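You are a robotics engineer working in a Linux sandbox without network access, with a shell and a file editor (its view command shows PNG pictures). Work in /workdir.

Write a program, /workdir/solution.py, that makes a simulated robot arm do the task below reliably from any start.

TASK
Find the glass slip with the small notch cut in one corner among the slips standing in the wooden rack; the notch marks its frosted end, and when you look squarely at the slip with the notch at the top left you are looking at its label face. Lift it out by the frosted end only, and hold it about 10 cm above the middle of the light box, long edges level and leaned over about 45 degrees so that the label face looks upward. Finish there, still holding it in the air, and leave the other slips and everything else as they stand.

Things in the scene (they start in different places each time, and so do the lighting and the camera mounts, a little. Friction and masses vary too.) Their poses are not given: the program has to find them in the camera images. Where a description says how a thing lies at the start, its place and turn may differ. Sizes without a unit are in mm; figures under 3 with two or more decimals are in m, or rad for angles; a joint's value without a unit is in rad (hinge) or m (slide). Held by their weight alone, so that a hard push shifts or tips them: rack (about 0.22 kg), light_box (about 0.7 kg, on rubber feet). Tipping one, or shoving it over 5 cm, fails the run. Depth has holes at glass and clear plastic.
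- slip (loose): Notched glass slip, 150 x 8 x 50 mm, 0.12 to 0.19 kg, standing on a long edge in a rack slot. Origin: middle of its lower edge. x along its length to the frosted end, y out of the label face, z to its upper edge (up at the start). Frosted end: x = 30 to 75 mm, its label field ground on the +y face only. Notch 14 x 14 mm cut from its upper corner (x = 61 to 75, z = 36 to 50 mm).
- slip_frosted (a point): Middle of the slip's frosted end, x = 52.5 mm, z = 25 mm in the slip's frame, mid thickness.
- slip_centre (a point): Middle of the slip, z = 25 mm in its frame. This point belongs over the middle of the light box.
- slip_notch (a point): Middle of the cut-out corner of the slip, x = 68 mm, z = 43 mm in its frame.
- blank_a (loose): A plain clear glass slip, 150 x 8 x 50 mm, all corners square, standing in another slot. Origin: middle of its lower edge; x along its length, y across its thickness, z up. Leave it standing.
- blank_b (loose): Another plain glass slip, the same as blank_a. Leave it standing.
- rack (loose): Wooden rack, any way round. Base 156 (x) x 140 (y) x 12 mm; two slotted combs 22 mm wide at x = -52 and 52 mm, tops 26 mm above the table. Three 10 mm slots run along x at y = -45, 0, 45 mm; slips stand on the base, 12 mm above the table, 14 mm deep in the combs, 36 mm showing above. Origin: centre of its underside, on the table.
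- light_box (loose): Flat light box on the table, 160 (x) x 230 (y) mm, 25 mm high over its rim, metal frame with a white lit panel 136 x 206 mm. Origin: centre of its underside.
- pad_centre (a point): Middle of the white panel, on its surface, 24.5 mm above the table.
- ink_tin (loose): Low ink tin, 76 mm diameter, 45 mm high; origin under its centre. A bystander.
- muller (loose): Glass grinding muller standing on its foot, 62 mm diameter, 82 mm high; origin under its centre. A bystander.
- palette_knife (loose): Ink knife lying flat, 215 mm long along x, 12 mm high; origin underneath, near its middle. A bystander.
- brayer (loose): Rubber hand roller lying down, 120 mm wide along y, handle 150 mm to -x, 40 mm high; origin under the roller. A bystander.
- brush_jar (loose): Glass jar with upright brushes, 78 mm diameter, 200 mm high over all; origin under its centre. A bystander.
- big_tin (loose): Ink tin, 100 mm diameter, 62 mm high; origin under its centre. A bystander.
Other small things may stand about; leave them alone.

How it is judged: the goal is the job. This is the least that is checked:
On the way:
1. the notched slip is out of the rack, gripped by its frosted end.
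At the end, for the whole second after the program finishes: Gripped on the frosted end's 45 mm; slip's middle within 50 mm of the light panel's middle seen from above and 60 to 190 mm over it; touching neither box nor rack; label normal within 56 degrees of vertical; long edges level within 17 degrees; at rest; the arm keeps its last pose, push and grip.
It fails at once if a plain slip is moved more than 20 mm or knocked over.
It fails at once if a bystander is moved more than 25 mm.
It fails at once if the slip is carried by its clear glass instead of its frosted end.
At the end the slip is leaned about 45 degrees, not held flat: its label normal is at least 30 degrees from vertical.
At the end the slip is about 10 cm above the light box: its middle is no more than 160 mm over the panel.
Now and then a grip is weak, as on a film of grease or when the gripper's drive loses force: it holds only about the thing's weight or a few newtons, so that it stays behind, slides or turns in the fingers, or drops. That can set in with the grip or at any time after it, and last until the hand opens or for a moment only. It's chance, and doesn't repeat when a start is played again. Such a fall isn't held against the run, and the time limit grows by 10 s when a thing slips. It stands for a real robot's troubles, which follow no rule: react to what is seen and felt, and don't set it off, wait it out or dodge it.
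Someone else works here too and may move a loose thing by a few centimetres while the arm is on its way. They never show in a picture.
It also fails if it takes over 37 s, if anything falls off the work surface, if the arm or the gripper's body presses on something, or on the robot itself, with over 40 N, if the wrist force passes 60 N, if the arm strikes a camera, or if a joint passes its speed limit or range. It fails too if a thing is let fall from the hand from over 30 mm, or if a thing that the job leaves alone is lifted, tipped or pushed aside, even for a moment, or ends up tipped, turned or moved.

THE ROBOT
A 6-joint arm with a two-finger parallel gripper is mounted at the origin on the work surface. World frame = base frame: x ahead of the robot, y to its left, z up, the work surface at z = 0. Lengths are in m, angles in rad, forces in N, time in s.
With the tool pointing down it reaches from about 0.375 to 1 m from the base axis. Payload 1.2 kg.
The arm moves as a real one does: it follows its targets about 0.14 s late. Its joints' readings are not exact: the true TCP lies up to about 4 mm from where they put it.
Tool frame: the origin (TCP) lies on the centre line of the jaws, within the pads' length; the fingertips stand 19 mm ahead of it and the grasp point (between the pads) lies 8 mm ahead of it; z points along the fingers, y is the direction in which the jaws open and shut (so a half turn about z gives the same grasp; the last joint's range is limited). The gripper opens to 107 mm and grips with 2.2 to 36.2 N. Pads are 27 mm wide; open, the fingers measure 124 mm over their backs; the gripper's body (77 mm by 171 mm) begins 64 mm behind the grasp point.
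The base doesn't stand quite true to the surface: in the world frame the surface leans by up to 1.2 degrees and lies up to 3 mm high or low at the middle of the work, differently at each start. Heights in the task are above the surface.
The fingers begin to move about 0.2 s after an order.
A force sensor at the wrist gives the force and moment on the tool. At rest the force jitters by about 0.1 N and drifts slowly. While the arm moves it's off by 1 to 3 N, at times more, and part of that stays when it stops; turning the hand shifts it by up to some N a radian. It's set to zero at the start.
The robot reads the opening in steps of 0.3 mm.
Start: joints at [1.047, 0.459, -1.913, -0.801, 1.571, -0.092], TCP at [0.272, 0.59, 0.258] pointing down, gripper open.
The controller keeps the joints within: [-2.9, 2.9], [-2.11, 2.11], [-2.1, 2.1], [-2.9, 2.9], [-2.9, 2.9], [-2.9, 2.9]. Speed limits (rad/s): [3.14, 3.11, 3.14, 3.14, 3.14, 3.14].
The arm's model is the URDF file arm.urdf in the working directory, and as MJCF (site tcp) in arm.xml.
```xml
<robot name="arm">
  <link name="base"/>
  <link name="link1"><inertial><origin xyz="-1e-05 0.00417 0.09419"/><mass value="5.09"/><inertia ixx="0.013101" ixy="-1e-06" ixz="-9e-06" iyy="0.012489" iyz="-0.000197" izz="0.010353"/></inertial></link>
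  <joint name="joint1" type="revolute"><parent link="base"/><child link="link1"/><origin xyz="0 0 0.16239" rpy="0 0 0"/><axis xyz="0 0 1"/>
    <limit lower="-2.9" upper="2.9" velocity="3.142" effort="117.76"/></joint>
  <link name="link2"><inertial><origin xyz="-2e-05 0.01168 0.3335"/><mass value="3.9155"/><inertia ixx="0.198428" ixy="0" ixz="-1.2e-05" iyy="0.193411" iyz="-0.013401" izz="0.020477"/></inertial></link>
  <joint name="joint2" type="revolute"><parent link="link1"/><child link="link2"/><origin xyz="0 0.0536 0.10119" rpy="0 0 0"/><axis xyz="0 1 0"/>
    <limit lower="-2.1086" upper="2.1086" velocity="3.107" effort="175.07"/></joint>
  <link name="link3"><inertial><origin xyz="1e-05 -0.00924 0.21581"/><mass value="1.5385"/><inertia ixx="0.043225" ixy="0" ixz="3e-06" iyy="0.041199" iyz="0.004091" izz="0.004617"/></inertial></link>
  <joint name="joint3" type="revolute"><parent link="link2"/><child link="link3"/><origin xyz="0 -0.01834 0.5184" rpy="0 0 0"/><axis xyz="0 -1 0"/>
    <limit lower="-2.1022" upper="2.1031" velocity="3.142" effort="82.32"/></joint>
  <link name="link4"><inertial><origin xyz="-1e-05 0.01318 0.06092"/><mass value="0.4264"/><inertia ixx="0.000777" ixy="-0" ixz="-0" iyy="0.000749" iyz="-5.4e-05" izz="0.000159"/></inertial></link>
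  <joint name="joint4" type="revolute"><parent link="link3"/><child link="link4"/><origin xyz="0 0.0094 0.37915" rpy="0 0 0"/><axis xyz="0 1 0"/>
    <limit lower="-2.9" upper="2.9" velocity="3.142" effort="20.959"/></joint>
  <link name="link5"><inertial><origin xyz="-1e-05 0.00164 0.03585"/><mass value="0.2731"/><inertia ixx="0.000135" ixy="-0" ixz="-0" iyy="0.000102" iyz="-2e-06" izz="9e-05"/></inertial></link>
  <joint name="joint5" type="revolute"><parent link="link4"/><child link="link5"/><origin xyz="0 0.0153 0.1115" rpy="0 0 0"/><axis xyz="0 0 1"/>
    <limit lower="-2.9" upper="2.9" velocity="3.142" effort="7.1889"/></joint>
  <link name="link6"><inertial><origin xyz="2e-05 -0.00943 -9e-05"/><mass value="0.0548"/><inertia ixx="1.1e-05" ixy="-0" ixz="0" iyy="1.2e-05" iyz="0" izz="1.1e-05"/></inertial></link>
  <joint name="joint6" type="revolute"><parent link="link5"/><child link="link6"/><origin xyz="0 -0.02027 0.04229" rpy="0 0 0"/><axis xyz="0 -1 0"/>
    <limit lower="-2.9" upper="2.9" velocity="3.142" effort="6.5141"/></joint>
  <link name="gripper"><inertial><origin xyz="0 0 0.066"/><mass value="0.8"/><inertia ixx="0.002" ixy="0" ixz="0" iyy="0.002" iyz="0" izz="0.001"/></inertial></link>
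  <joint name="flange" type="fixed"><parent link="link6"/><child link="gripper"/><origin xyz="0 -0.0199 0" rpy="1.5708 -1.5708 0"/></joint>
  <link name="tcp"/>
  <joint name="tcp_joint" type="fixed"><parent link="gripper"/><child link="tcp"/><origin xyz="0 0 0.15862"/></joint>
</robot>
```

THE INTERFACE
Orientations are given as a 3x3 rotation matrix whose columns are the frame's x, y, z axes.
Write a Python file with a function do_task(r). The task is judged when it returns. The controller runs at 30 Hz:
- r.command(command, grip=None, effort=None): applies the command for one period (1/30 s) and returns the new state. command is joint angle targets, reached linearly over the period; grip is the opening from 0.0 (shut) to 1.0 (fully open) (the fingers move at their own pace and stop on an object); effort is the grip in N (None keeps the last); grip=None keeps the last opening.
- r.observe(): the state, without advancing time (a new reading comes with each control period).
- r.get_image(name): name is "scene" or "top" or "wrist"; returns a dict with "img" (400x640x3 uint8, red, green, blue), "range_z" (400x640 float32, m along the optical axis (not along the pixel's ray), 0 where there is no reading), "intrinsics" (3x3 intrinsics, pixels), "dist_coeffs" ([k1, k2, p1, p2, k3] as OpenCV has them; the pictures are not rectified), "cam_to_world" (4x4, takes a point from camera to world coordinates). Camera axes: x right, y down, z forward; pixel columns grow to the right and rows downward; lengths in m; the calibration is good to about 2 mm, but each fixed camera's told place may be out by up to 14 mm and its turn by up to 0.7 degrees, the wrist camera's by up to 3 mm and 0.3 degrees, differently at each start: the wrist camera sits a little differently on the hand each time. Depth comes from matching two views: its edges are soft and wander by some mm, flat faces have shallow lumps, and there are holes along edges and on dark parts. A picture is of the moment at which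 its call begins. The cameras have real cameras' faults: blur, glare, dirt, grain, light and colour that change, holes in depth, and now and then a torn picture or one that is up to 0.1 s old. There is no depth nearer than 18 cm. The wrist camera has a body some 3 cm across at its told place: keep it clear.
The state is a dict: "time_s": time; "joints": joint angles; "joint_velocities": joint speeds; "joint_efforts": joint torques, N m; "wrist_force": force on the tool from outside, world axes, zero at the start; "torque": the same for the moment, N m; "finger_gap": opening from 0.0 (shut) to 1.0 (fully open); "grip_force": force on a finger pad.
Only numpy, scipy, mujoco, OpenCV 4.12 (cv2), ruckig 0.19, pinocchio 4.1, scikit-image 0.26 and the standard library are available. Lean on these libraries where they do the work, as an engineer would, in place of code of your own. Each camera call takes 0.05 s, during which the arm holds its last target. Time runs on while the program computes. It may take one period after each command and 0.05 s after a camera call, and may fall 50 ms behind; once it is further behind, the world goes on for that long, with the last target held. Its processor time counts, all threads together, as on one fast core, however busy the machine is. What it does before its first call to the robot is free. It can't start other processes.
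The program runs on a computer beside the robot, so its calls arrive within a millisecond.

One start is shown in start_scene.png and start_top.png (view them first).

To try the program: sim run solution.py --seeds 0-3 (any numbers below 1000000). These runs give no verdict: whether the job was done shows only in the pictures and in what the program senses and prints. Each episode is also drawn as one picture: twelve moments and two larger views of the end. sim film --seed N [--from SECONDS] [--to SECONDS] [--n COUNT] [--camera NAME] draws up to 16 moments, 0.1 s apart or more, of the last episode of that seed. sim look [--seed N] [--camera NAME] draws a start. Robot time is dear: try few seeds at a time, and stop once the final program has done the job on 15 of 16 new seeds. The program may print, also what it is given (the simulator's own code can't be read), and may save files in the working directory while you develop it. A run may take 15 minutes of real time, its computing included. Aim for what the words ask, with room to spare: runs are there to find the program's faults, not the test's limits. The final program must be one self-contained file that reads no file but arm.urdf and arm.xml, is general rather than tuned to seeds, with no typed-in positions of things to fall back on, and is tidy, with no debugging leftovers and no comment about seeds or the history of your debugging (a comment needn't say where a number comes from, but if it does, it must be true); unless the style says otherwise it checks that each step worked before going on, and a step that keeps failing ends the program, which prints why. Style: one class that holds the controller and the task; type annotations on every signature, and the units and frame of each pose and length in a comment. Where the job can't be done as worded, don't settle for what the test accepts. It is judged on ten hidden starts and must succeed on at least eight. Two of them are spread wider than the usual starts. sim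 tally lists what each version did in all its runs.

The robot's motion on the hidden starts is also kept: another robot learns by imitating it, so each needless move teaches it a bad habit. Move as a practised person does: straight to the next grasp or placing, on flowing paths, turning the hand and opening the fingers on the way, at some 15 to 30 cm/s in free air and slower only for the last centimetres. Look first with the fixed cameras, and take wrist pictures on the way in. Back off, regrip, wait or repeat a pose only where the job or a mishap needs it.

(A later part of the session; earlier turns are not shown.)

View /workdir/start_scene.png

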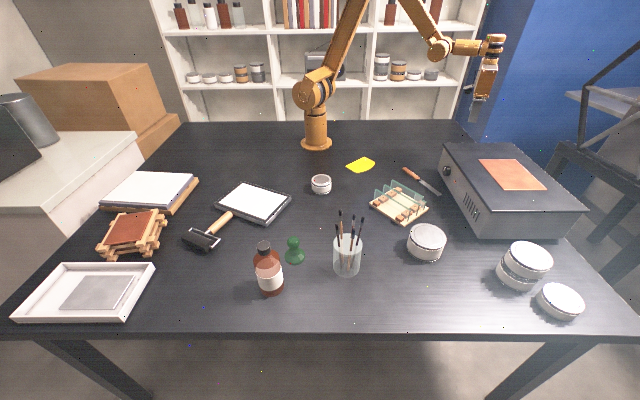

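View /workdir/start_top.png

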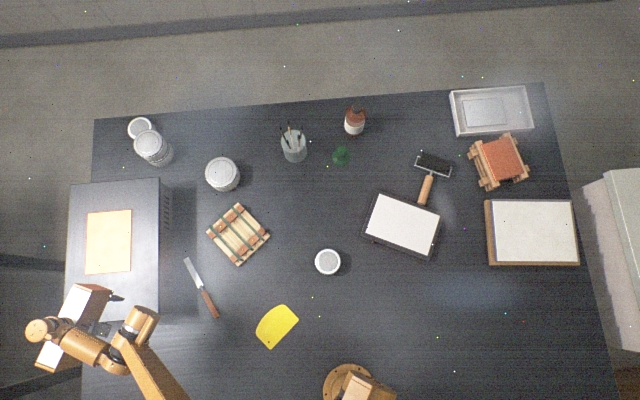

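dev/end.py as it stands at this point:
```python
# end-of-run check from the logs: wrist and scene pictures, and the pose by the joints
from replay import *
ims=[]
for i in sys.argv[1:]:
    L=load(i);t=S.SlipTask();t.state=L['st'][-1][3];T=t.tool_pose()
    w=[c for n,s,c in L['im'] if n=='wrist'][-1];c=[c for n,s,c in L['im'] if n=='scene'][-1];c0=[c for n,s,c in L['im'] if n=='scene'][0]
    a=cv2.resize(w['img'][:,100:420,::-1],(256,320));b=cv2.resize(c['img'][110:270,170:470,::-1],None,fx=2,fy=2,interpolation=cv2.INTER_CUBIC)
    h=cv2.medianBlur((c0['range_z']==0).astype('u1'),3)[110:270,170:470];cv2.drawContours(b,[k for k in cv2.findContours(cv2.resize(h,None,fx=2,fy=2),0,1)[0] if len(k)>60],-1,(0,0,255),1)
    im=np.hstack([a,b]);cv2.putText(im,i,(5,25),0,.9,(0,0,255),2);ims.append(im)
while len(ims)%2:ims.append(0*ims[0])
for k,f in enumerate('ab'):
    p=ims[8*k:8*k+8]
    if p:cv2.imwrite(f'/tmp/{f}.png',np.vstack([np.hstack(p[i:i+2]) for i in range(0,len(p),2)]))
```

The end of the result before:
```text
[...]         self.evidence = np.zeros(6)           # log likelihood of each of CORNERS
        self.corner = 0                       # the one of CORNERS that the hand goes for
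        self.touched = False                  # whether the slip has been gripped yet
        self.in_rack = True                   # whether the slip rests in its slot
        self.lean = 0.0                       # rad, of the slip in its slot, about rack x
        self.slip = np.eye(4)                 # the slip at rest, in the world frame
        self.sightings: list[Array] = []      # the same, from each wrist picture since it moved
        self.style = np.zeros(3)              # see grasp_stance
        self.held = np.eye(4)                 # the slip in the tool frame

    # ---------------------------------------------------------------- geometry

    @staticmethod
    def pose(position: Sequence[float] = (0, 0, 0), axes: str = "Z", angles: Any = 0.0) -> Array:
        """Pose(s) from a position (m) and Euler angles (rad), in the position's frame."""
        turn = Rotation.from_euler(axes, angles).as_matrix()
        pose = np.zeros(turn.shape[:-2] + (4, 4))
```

```bash
cd /workdir; sim run solution.py --seeds 200-215 > /tmp/final.txt; grep -v -e drawn -e printed: /tmp/final.txt | sed 's/(forces smoothed.*limit)//' | paste -sd' ' | sed 's/seed /\nseed /g; s/  */ /g'; python - <<'E'
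import re,cv2,numpy as np
fs=re.findall(r'seed (\d+) drawn, picture: (\S+)',open('/tmp/final.txt').read());ims=[]
for s,f in fs:
    im=cv2.resize(cv2.imread(f)[675:],None,fx=.8,fy=.8,interpolation=cv2.INTER_AREA);cv2.putText(im,s,(380,30),0,1,(0,0,255),2);ims.append(im)
print(len(ims))
while len(ims)<16:ims.append(0*ims[0])
for k,f in enumerate('ab'):cv2.imwrite(f'/tmp/{f}.png',np.vstack([np.hstack(ims[8*k+i:8*k+i+2]) for i in(0,2,4,6)]))
E
```

View /tmp/a.png

View /tmp/b.png

```text

seed 200: ran (11.18 s) peaks : {'wrist_N': 1.96, 'joint_speed': 0.4} Holding the slip over the light box. 
seed 201: ran (11.63 s) peaks : {'wrist_N': 1.9, 'joint_speed': 0.56} Holding the slip over the light box. 
seed 202: ran (12.48 s) peaks : {'wrist_N': 1.89, 'joint_speed': 0.55} Holding the slip over the light box. 
seed 203: ran (10.15 s) peaks : {'wrist_N': 2.77, 'joint_speed': 0.54} Holding the slip over the light box. 
seed 204: ran (11.83 s) peaks : {'wrist_N': 2.19, 'joint_speed': 0.59} Holding the slip over the light box. 
seed 205: ran (11.17 s) peaks : {'wrist_N': 1.79, 'joint_speed': 0.33}; upsets: ['light_box was moved 21 mm at 8.2 s'] Holding the slip over the light box. 
seed 206: ran (12.95 s) peaks : {'wrist_N': 2.21, 'joint_speed': 0.42}; upsets: ['light_box was moved 22 mm at 10.3 s'] Holding the slip over the light box. 
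seed 207: ran (11.4 s) peaks : {'wrist_N': 2.37, 'joint_speed': 0.6}; upsets: ['light_box was moved 16 mm at 8.2 s'] Holding the slip over the light box. 
seed 208: ran (11.28 s) peaks : {'wrist_N': 2.16, 'joint_speed': 0.61} Holding the slip over the light box. 
seed 209: ran (12.35 s) peaks : {'wrist_N': 2.33, 'joint_speed': 0.54} Holding the slip over the light box. 
seed 210: ran (11.7 s) peaks : {'wrist_N': 2.13, 'joint_speed': 0.64}; upsets: ['light_box was moved 23 mm at 9.0 s'] Holding the slip over the light box. 
seed 211: ran (10.53 s) peaks : {'wrist_N': 1.95, 'joint_speed': 0.62}; upsets: ['light_box was moved 22 mm at 7.8 s'] Holding the slip over the light box. 
seed 212: ran (10.35 s) peaks : {'wrist_N': 2.65, 'joint_speed': 0.63} Holding the slip over the light box. 
seed 213: ran (10.92 s) peaks : {'wrist_N': 2.18, 'joint_speed': 0.63} Holding the slip over the light box. 
seed 214: ran (18.27 s) peaks : {'wrist_N': 2.19, 'joint_speed': 0.28}; upsets: ['light_box was moved 24 mm at 15.5 s'] Try 1: the slip slid in the fingers. Try 2: the fingers did not get around the slip. Holding the slip over the light box. 
seed 215: ran (10.1 s) peaks : {'wrist_N': 1.81, 'joint_speed': 0.63}; upsets: ['light_box was moved 25 mm at 7.1 s'] Holding the slip over the light box. 16 run
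16
```

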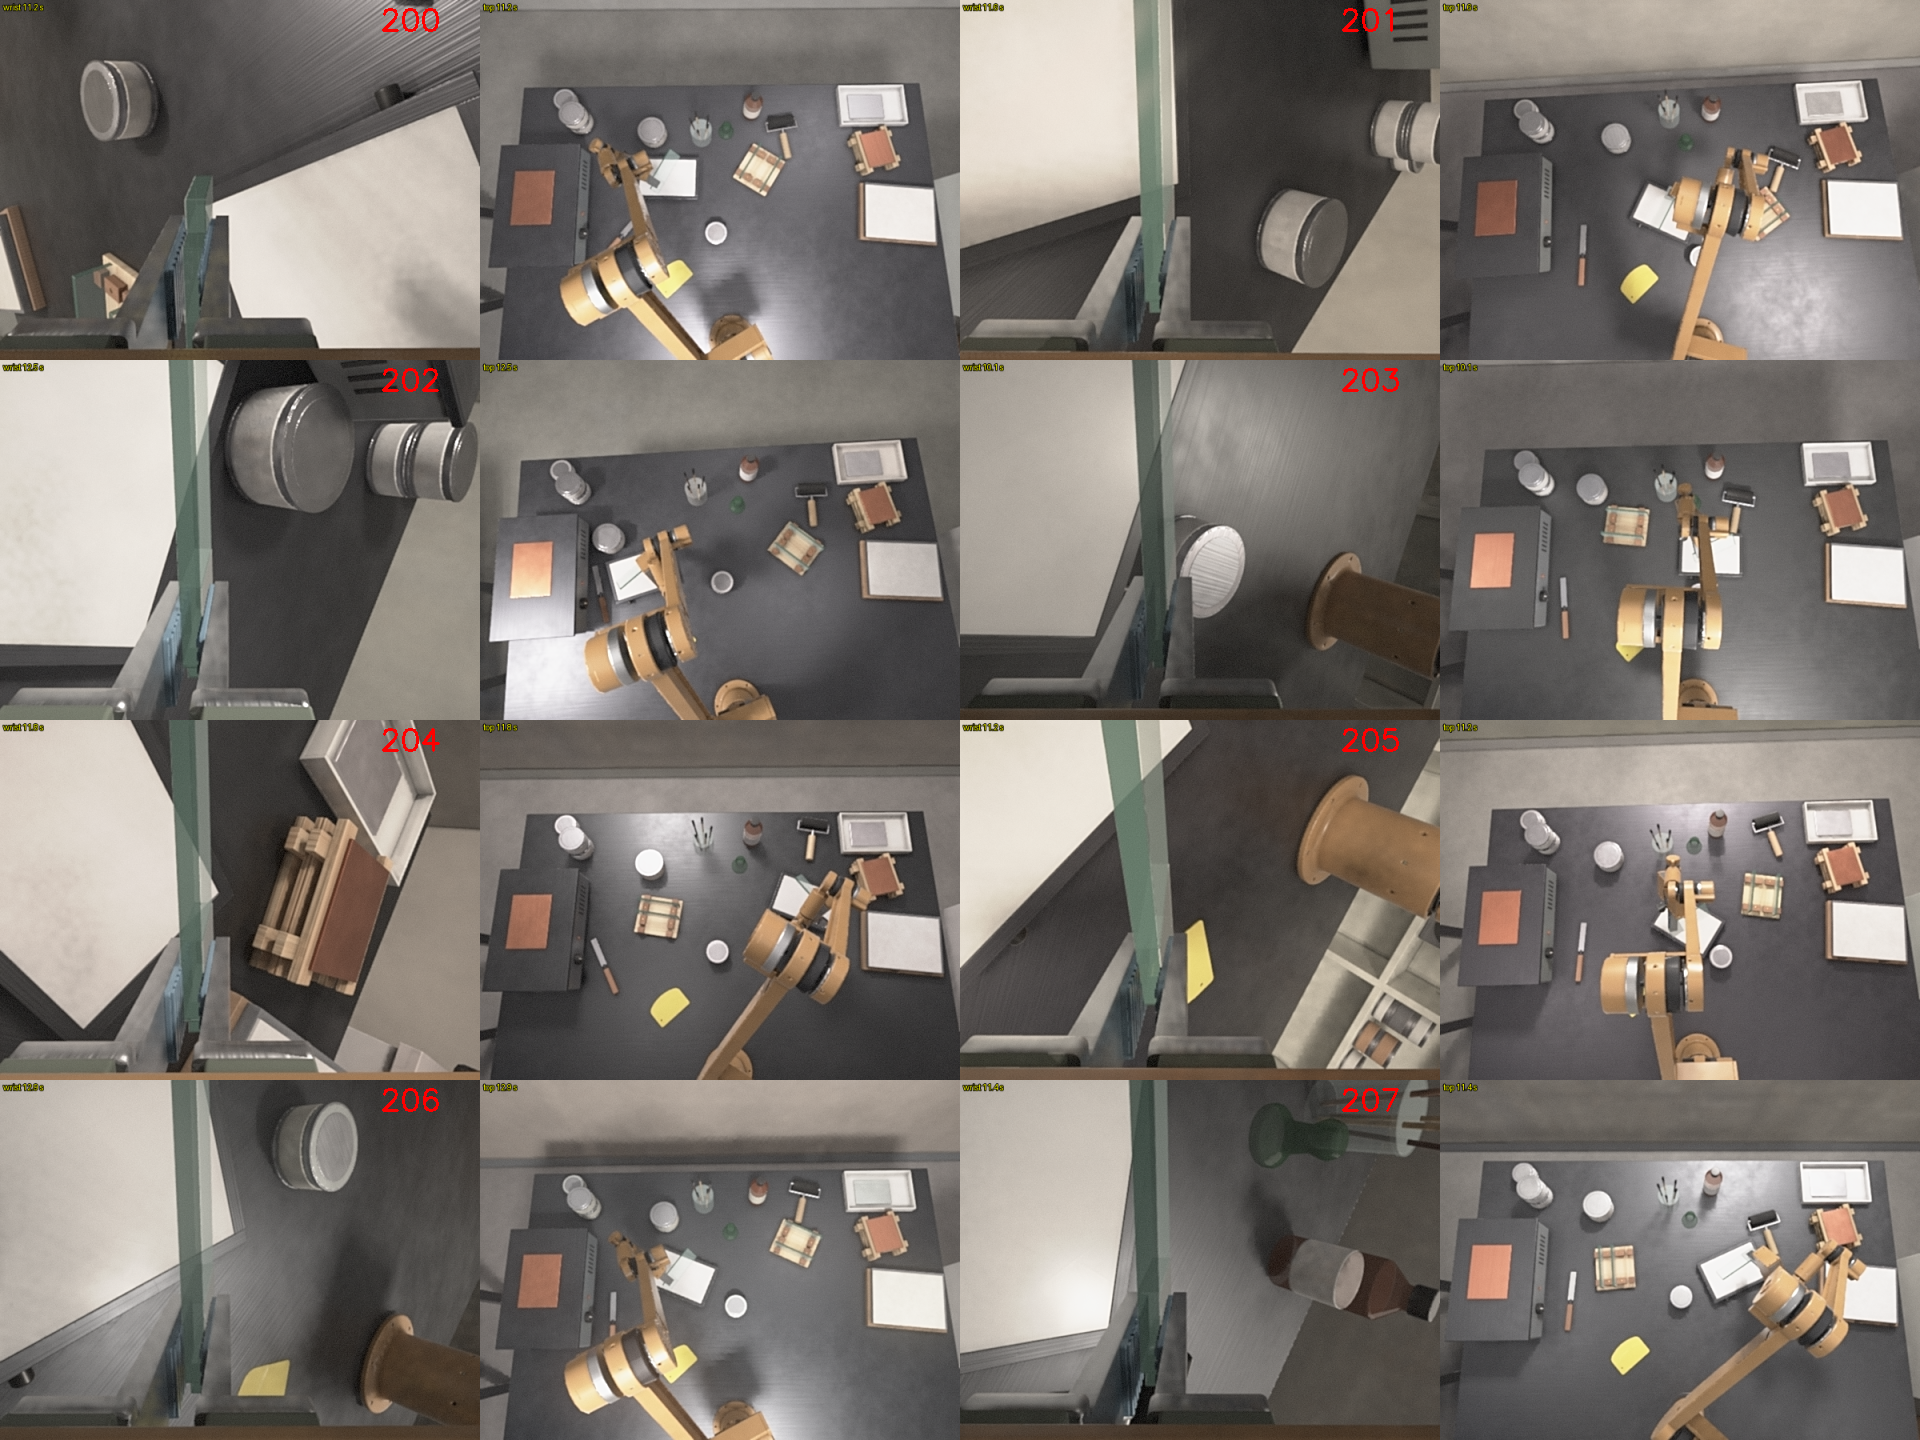

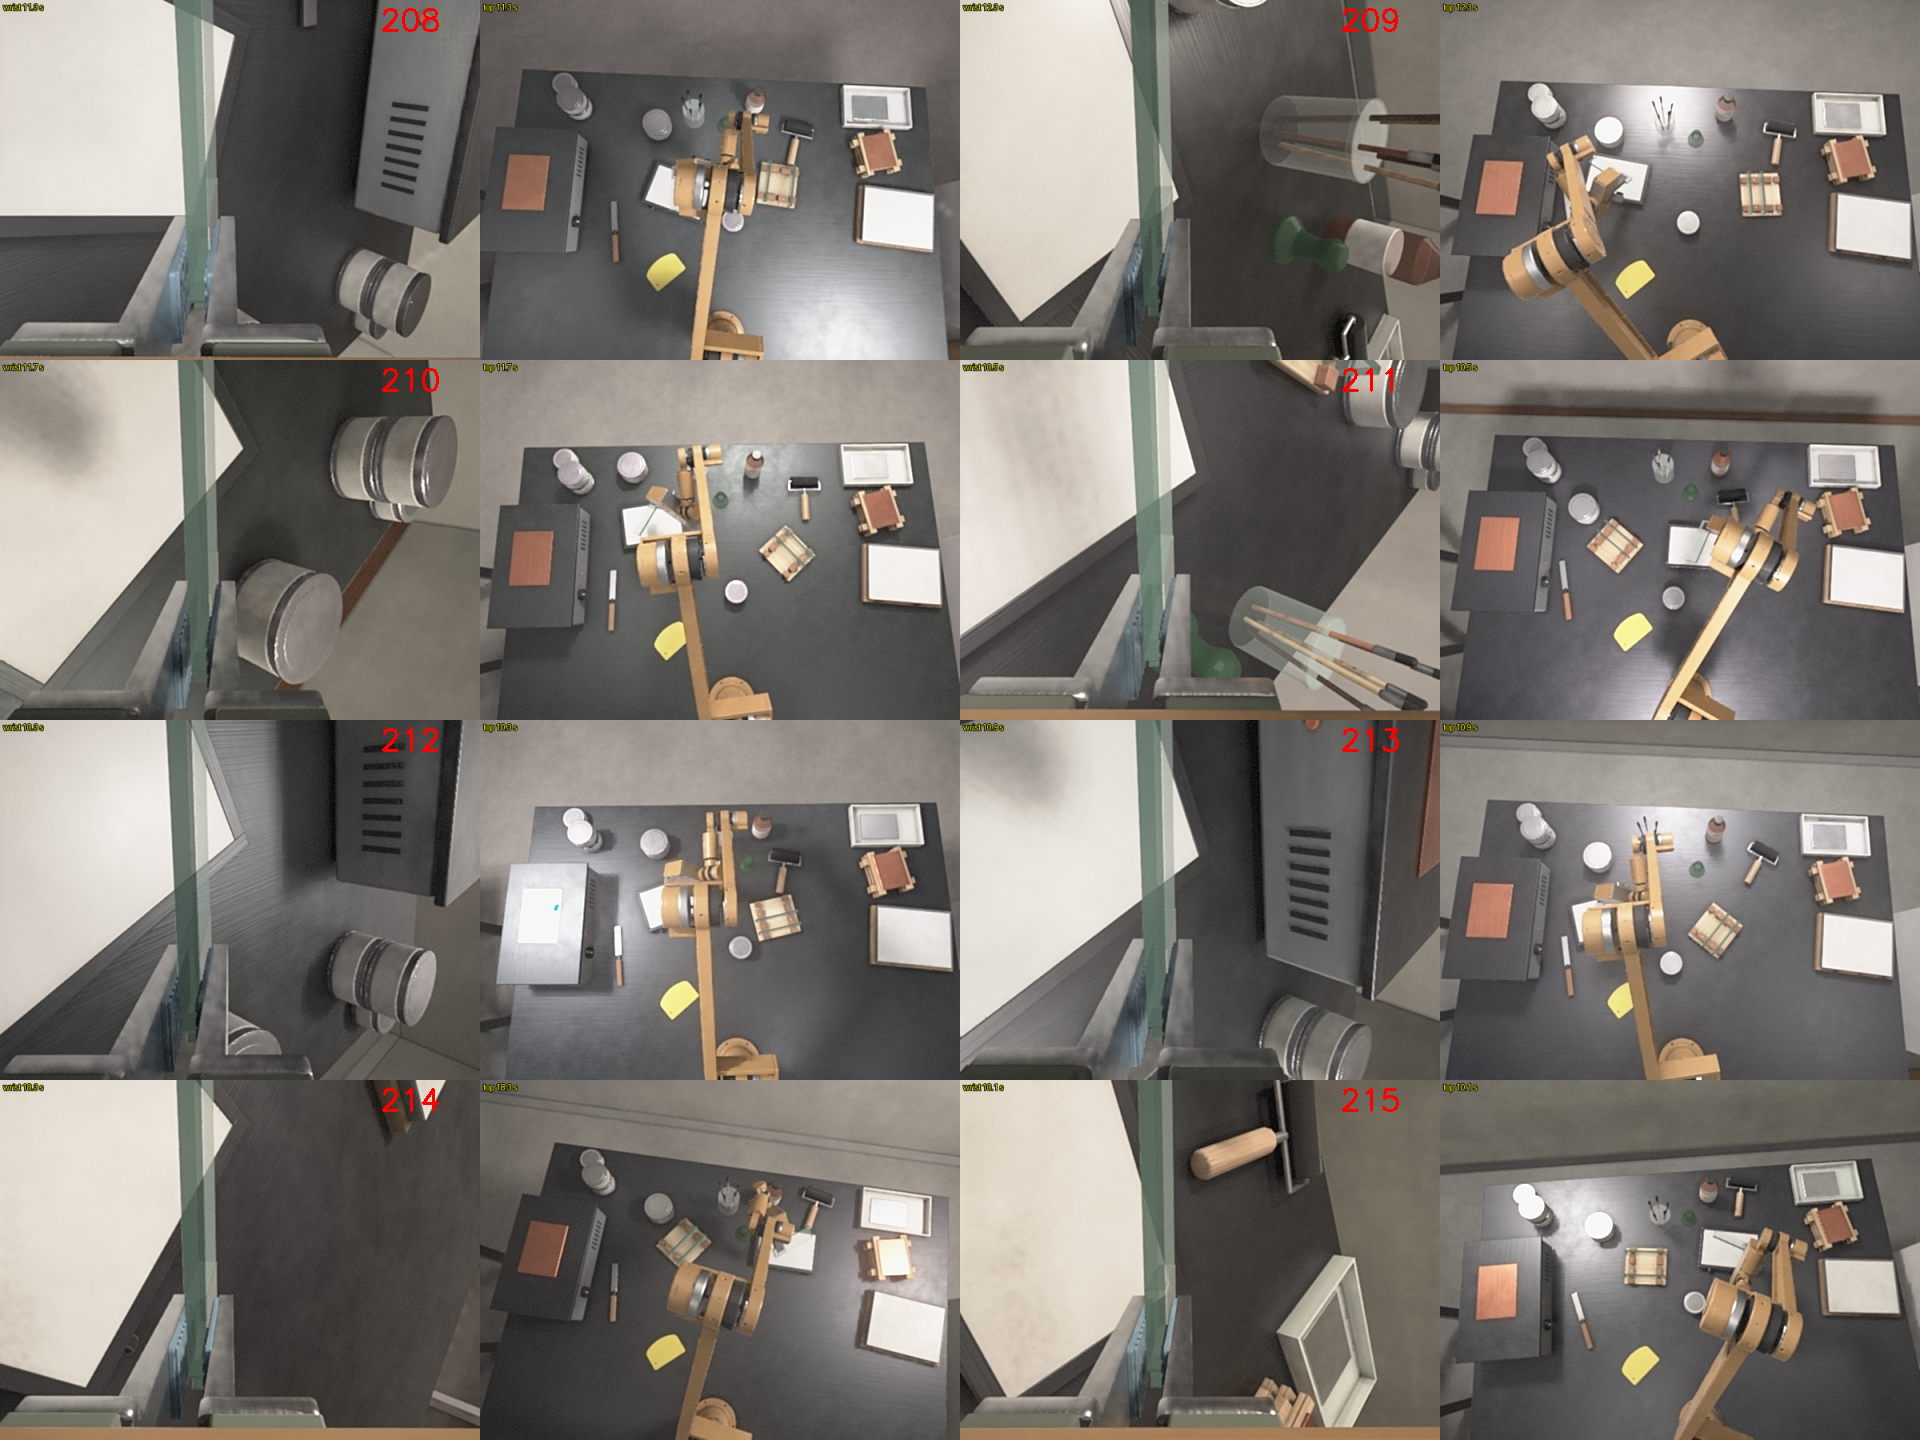

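```bash
cd /workdir; sim film --seed 214 --from 5 --to 14 --n 16 --camera wrist; python - <<'E'
import re,cv2,glob,os,numpy as np
f=re.search(r'seed 210 drawn, picture: (\S+)',open('/tmp/final.txt').read())[1]
a=cv2.imread(max(glob.glob('pics/part*'),key=os.path.getmtime));b=cv2.resize(cv2.imread(f)[450:675,600:],None,fx=2,fy=2,interpolation=cv2.INTER_CUBIC)
cv2.imwrite('/tmp/a.png',np.vstack([a,b]))
E
sim tally solution.py | tail -8
```

View /tmp/a.png

```text
picture: /workdir/pics/part_2_214.png
version 18, dev/run.py: 1 runs, on seeds 2; peak wrist force 2 N, highest fall 0 mm, largest shift of a thing to be left alone 0 mm
version 19, dev/run.py: 1 runs, on seeds 3; peak wrist force 2 N, highest fall 0 mm, largest shift of a thing to be left alone 0 mm
version 20, dev/run.py: 1 runs, on seeds 5; peak wrist force 2 N, highest fall 43 mm, largest shift of a thing to be left alone 0 mm
version 21, dev/run.py: 1 runs, on seeds 8; peak wrist force 5 N, highest fall 0 mm, largest shift of a thing to be left alone 14 mm
version 22, dev/run.py: 16 runs, on seeds 100-115; peak wrist force 3 N, highest fall 0 mm, largest shift of a thing to be left alone 1 mm
version 23, dev/run.py: 3 runs, on seeds 11,13,15; peak wrist force 3 N, highest fall 0 mm, largest shift of a thing to be left alone 1 mm
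version 24, dev/run.py: 1 runs, on seeds 111; peak wrist force 2 N, highest fall 0 mm, largest shift of a thing to be left alone 0 mm
version 25, solution.py as it stands: 16 runs, on seeds 200-215; peak wrist force 3 N, highest fall 0 mm, largest shift of a thing to be left alone 0 mm
```

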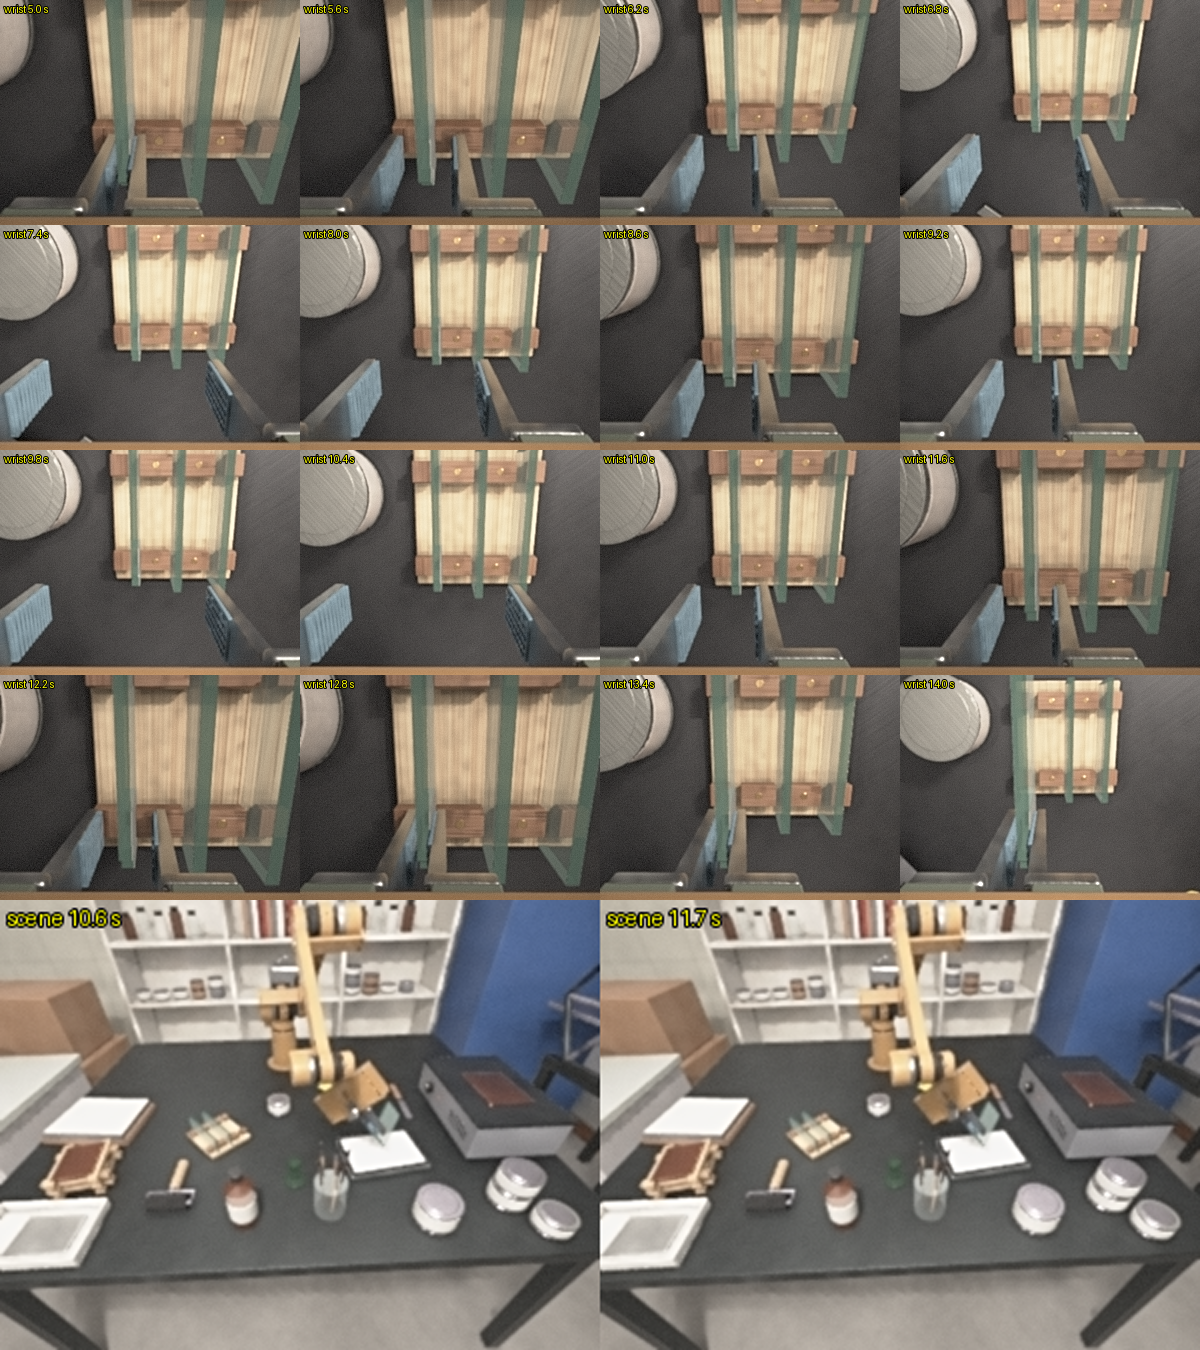

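```bash
cd /workdir; sim tally | sed 's/largest shift of a thing to be left alone/shift/'; rm -rf __pycache__ dev/__pycache__
```

```text
versions 1-13: 45 runs
version 14, dev/run.py: 2 runs, on seeds 1,7; peak wrist force 2 N, highest fall 31 mm, shift 0 mm
version 15, dev/run.py: 1 runs, on seeds 5; peak wrist force 2 N, highest fall 51 mm, shift 0 mm
version 16, dev/run.py: 1 runs, on seeds 14; peak wrist force 5 N, highest fall 0 mm, shift 0 mm
version 17, dev/run.py: 1 runs, on seeds 5; peak wrist force 2 N, highest fall 51 mm, shift 0 mm
version 18, dev/run.py: 1 runs, on seeds 2; peak wrist force 2 N, highest fall 0 mm, shift 0 mm
version 19, dev/run.py: 1 runs, on seeds 3; peak wrist force 2 N, highest fall 0 mm, shift 0 mm
version 20, dev/run.py: 1 runs, on seeds 5; peak wrist force 2 N, highest fall 43 mm, shift 0 mm
version 21, dev/run.py: 1 runs, on seeds 8; peak wrist force 5 N, highest fall 0 mm, shift 14 mm
version 22, dev/run.py: 16 runs, on seeds 100-115; peak wrist force 3 N, highest fall 0 mm, shift 1 mm
version 23, dev/run.py: 3 runs, on seeds 11,13,15; peak wrist force 3 N, highest fall 0 mm, shift 1 mm
version 24, dev/run.py: 1 runs, on seeds 111; peak wrist force 2 N, highest fall 0 mm, shift 0 mm
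version 25, solution.py as it stands: 16 runs, on seeds 200-215; peak wrist force 3 N, highest fall 0 mm, shift 0 mm
```

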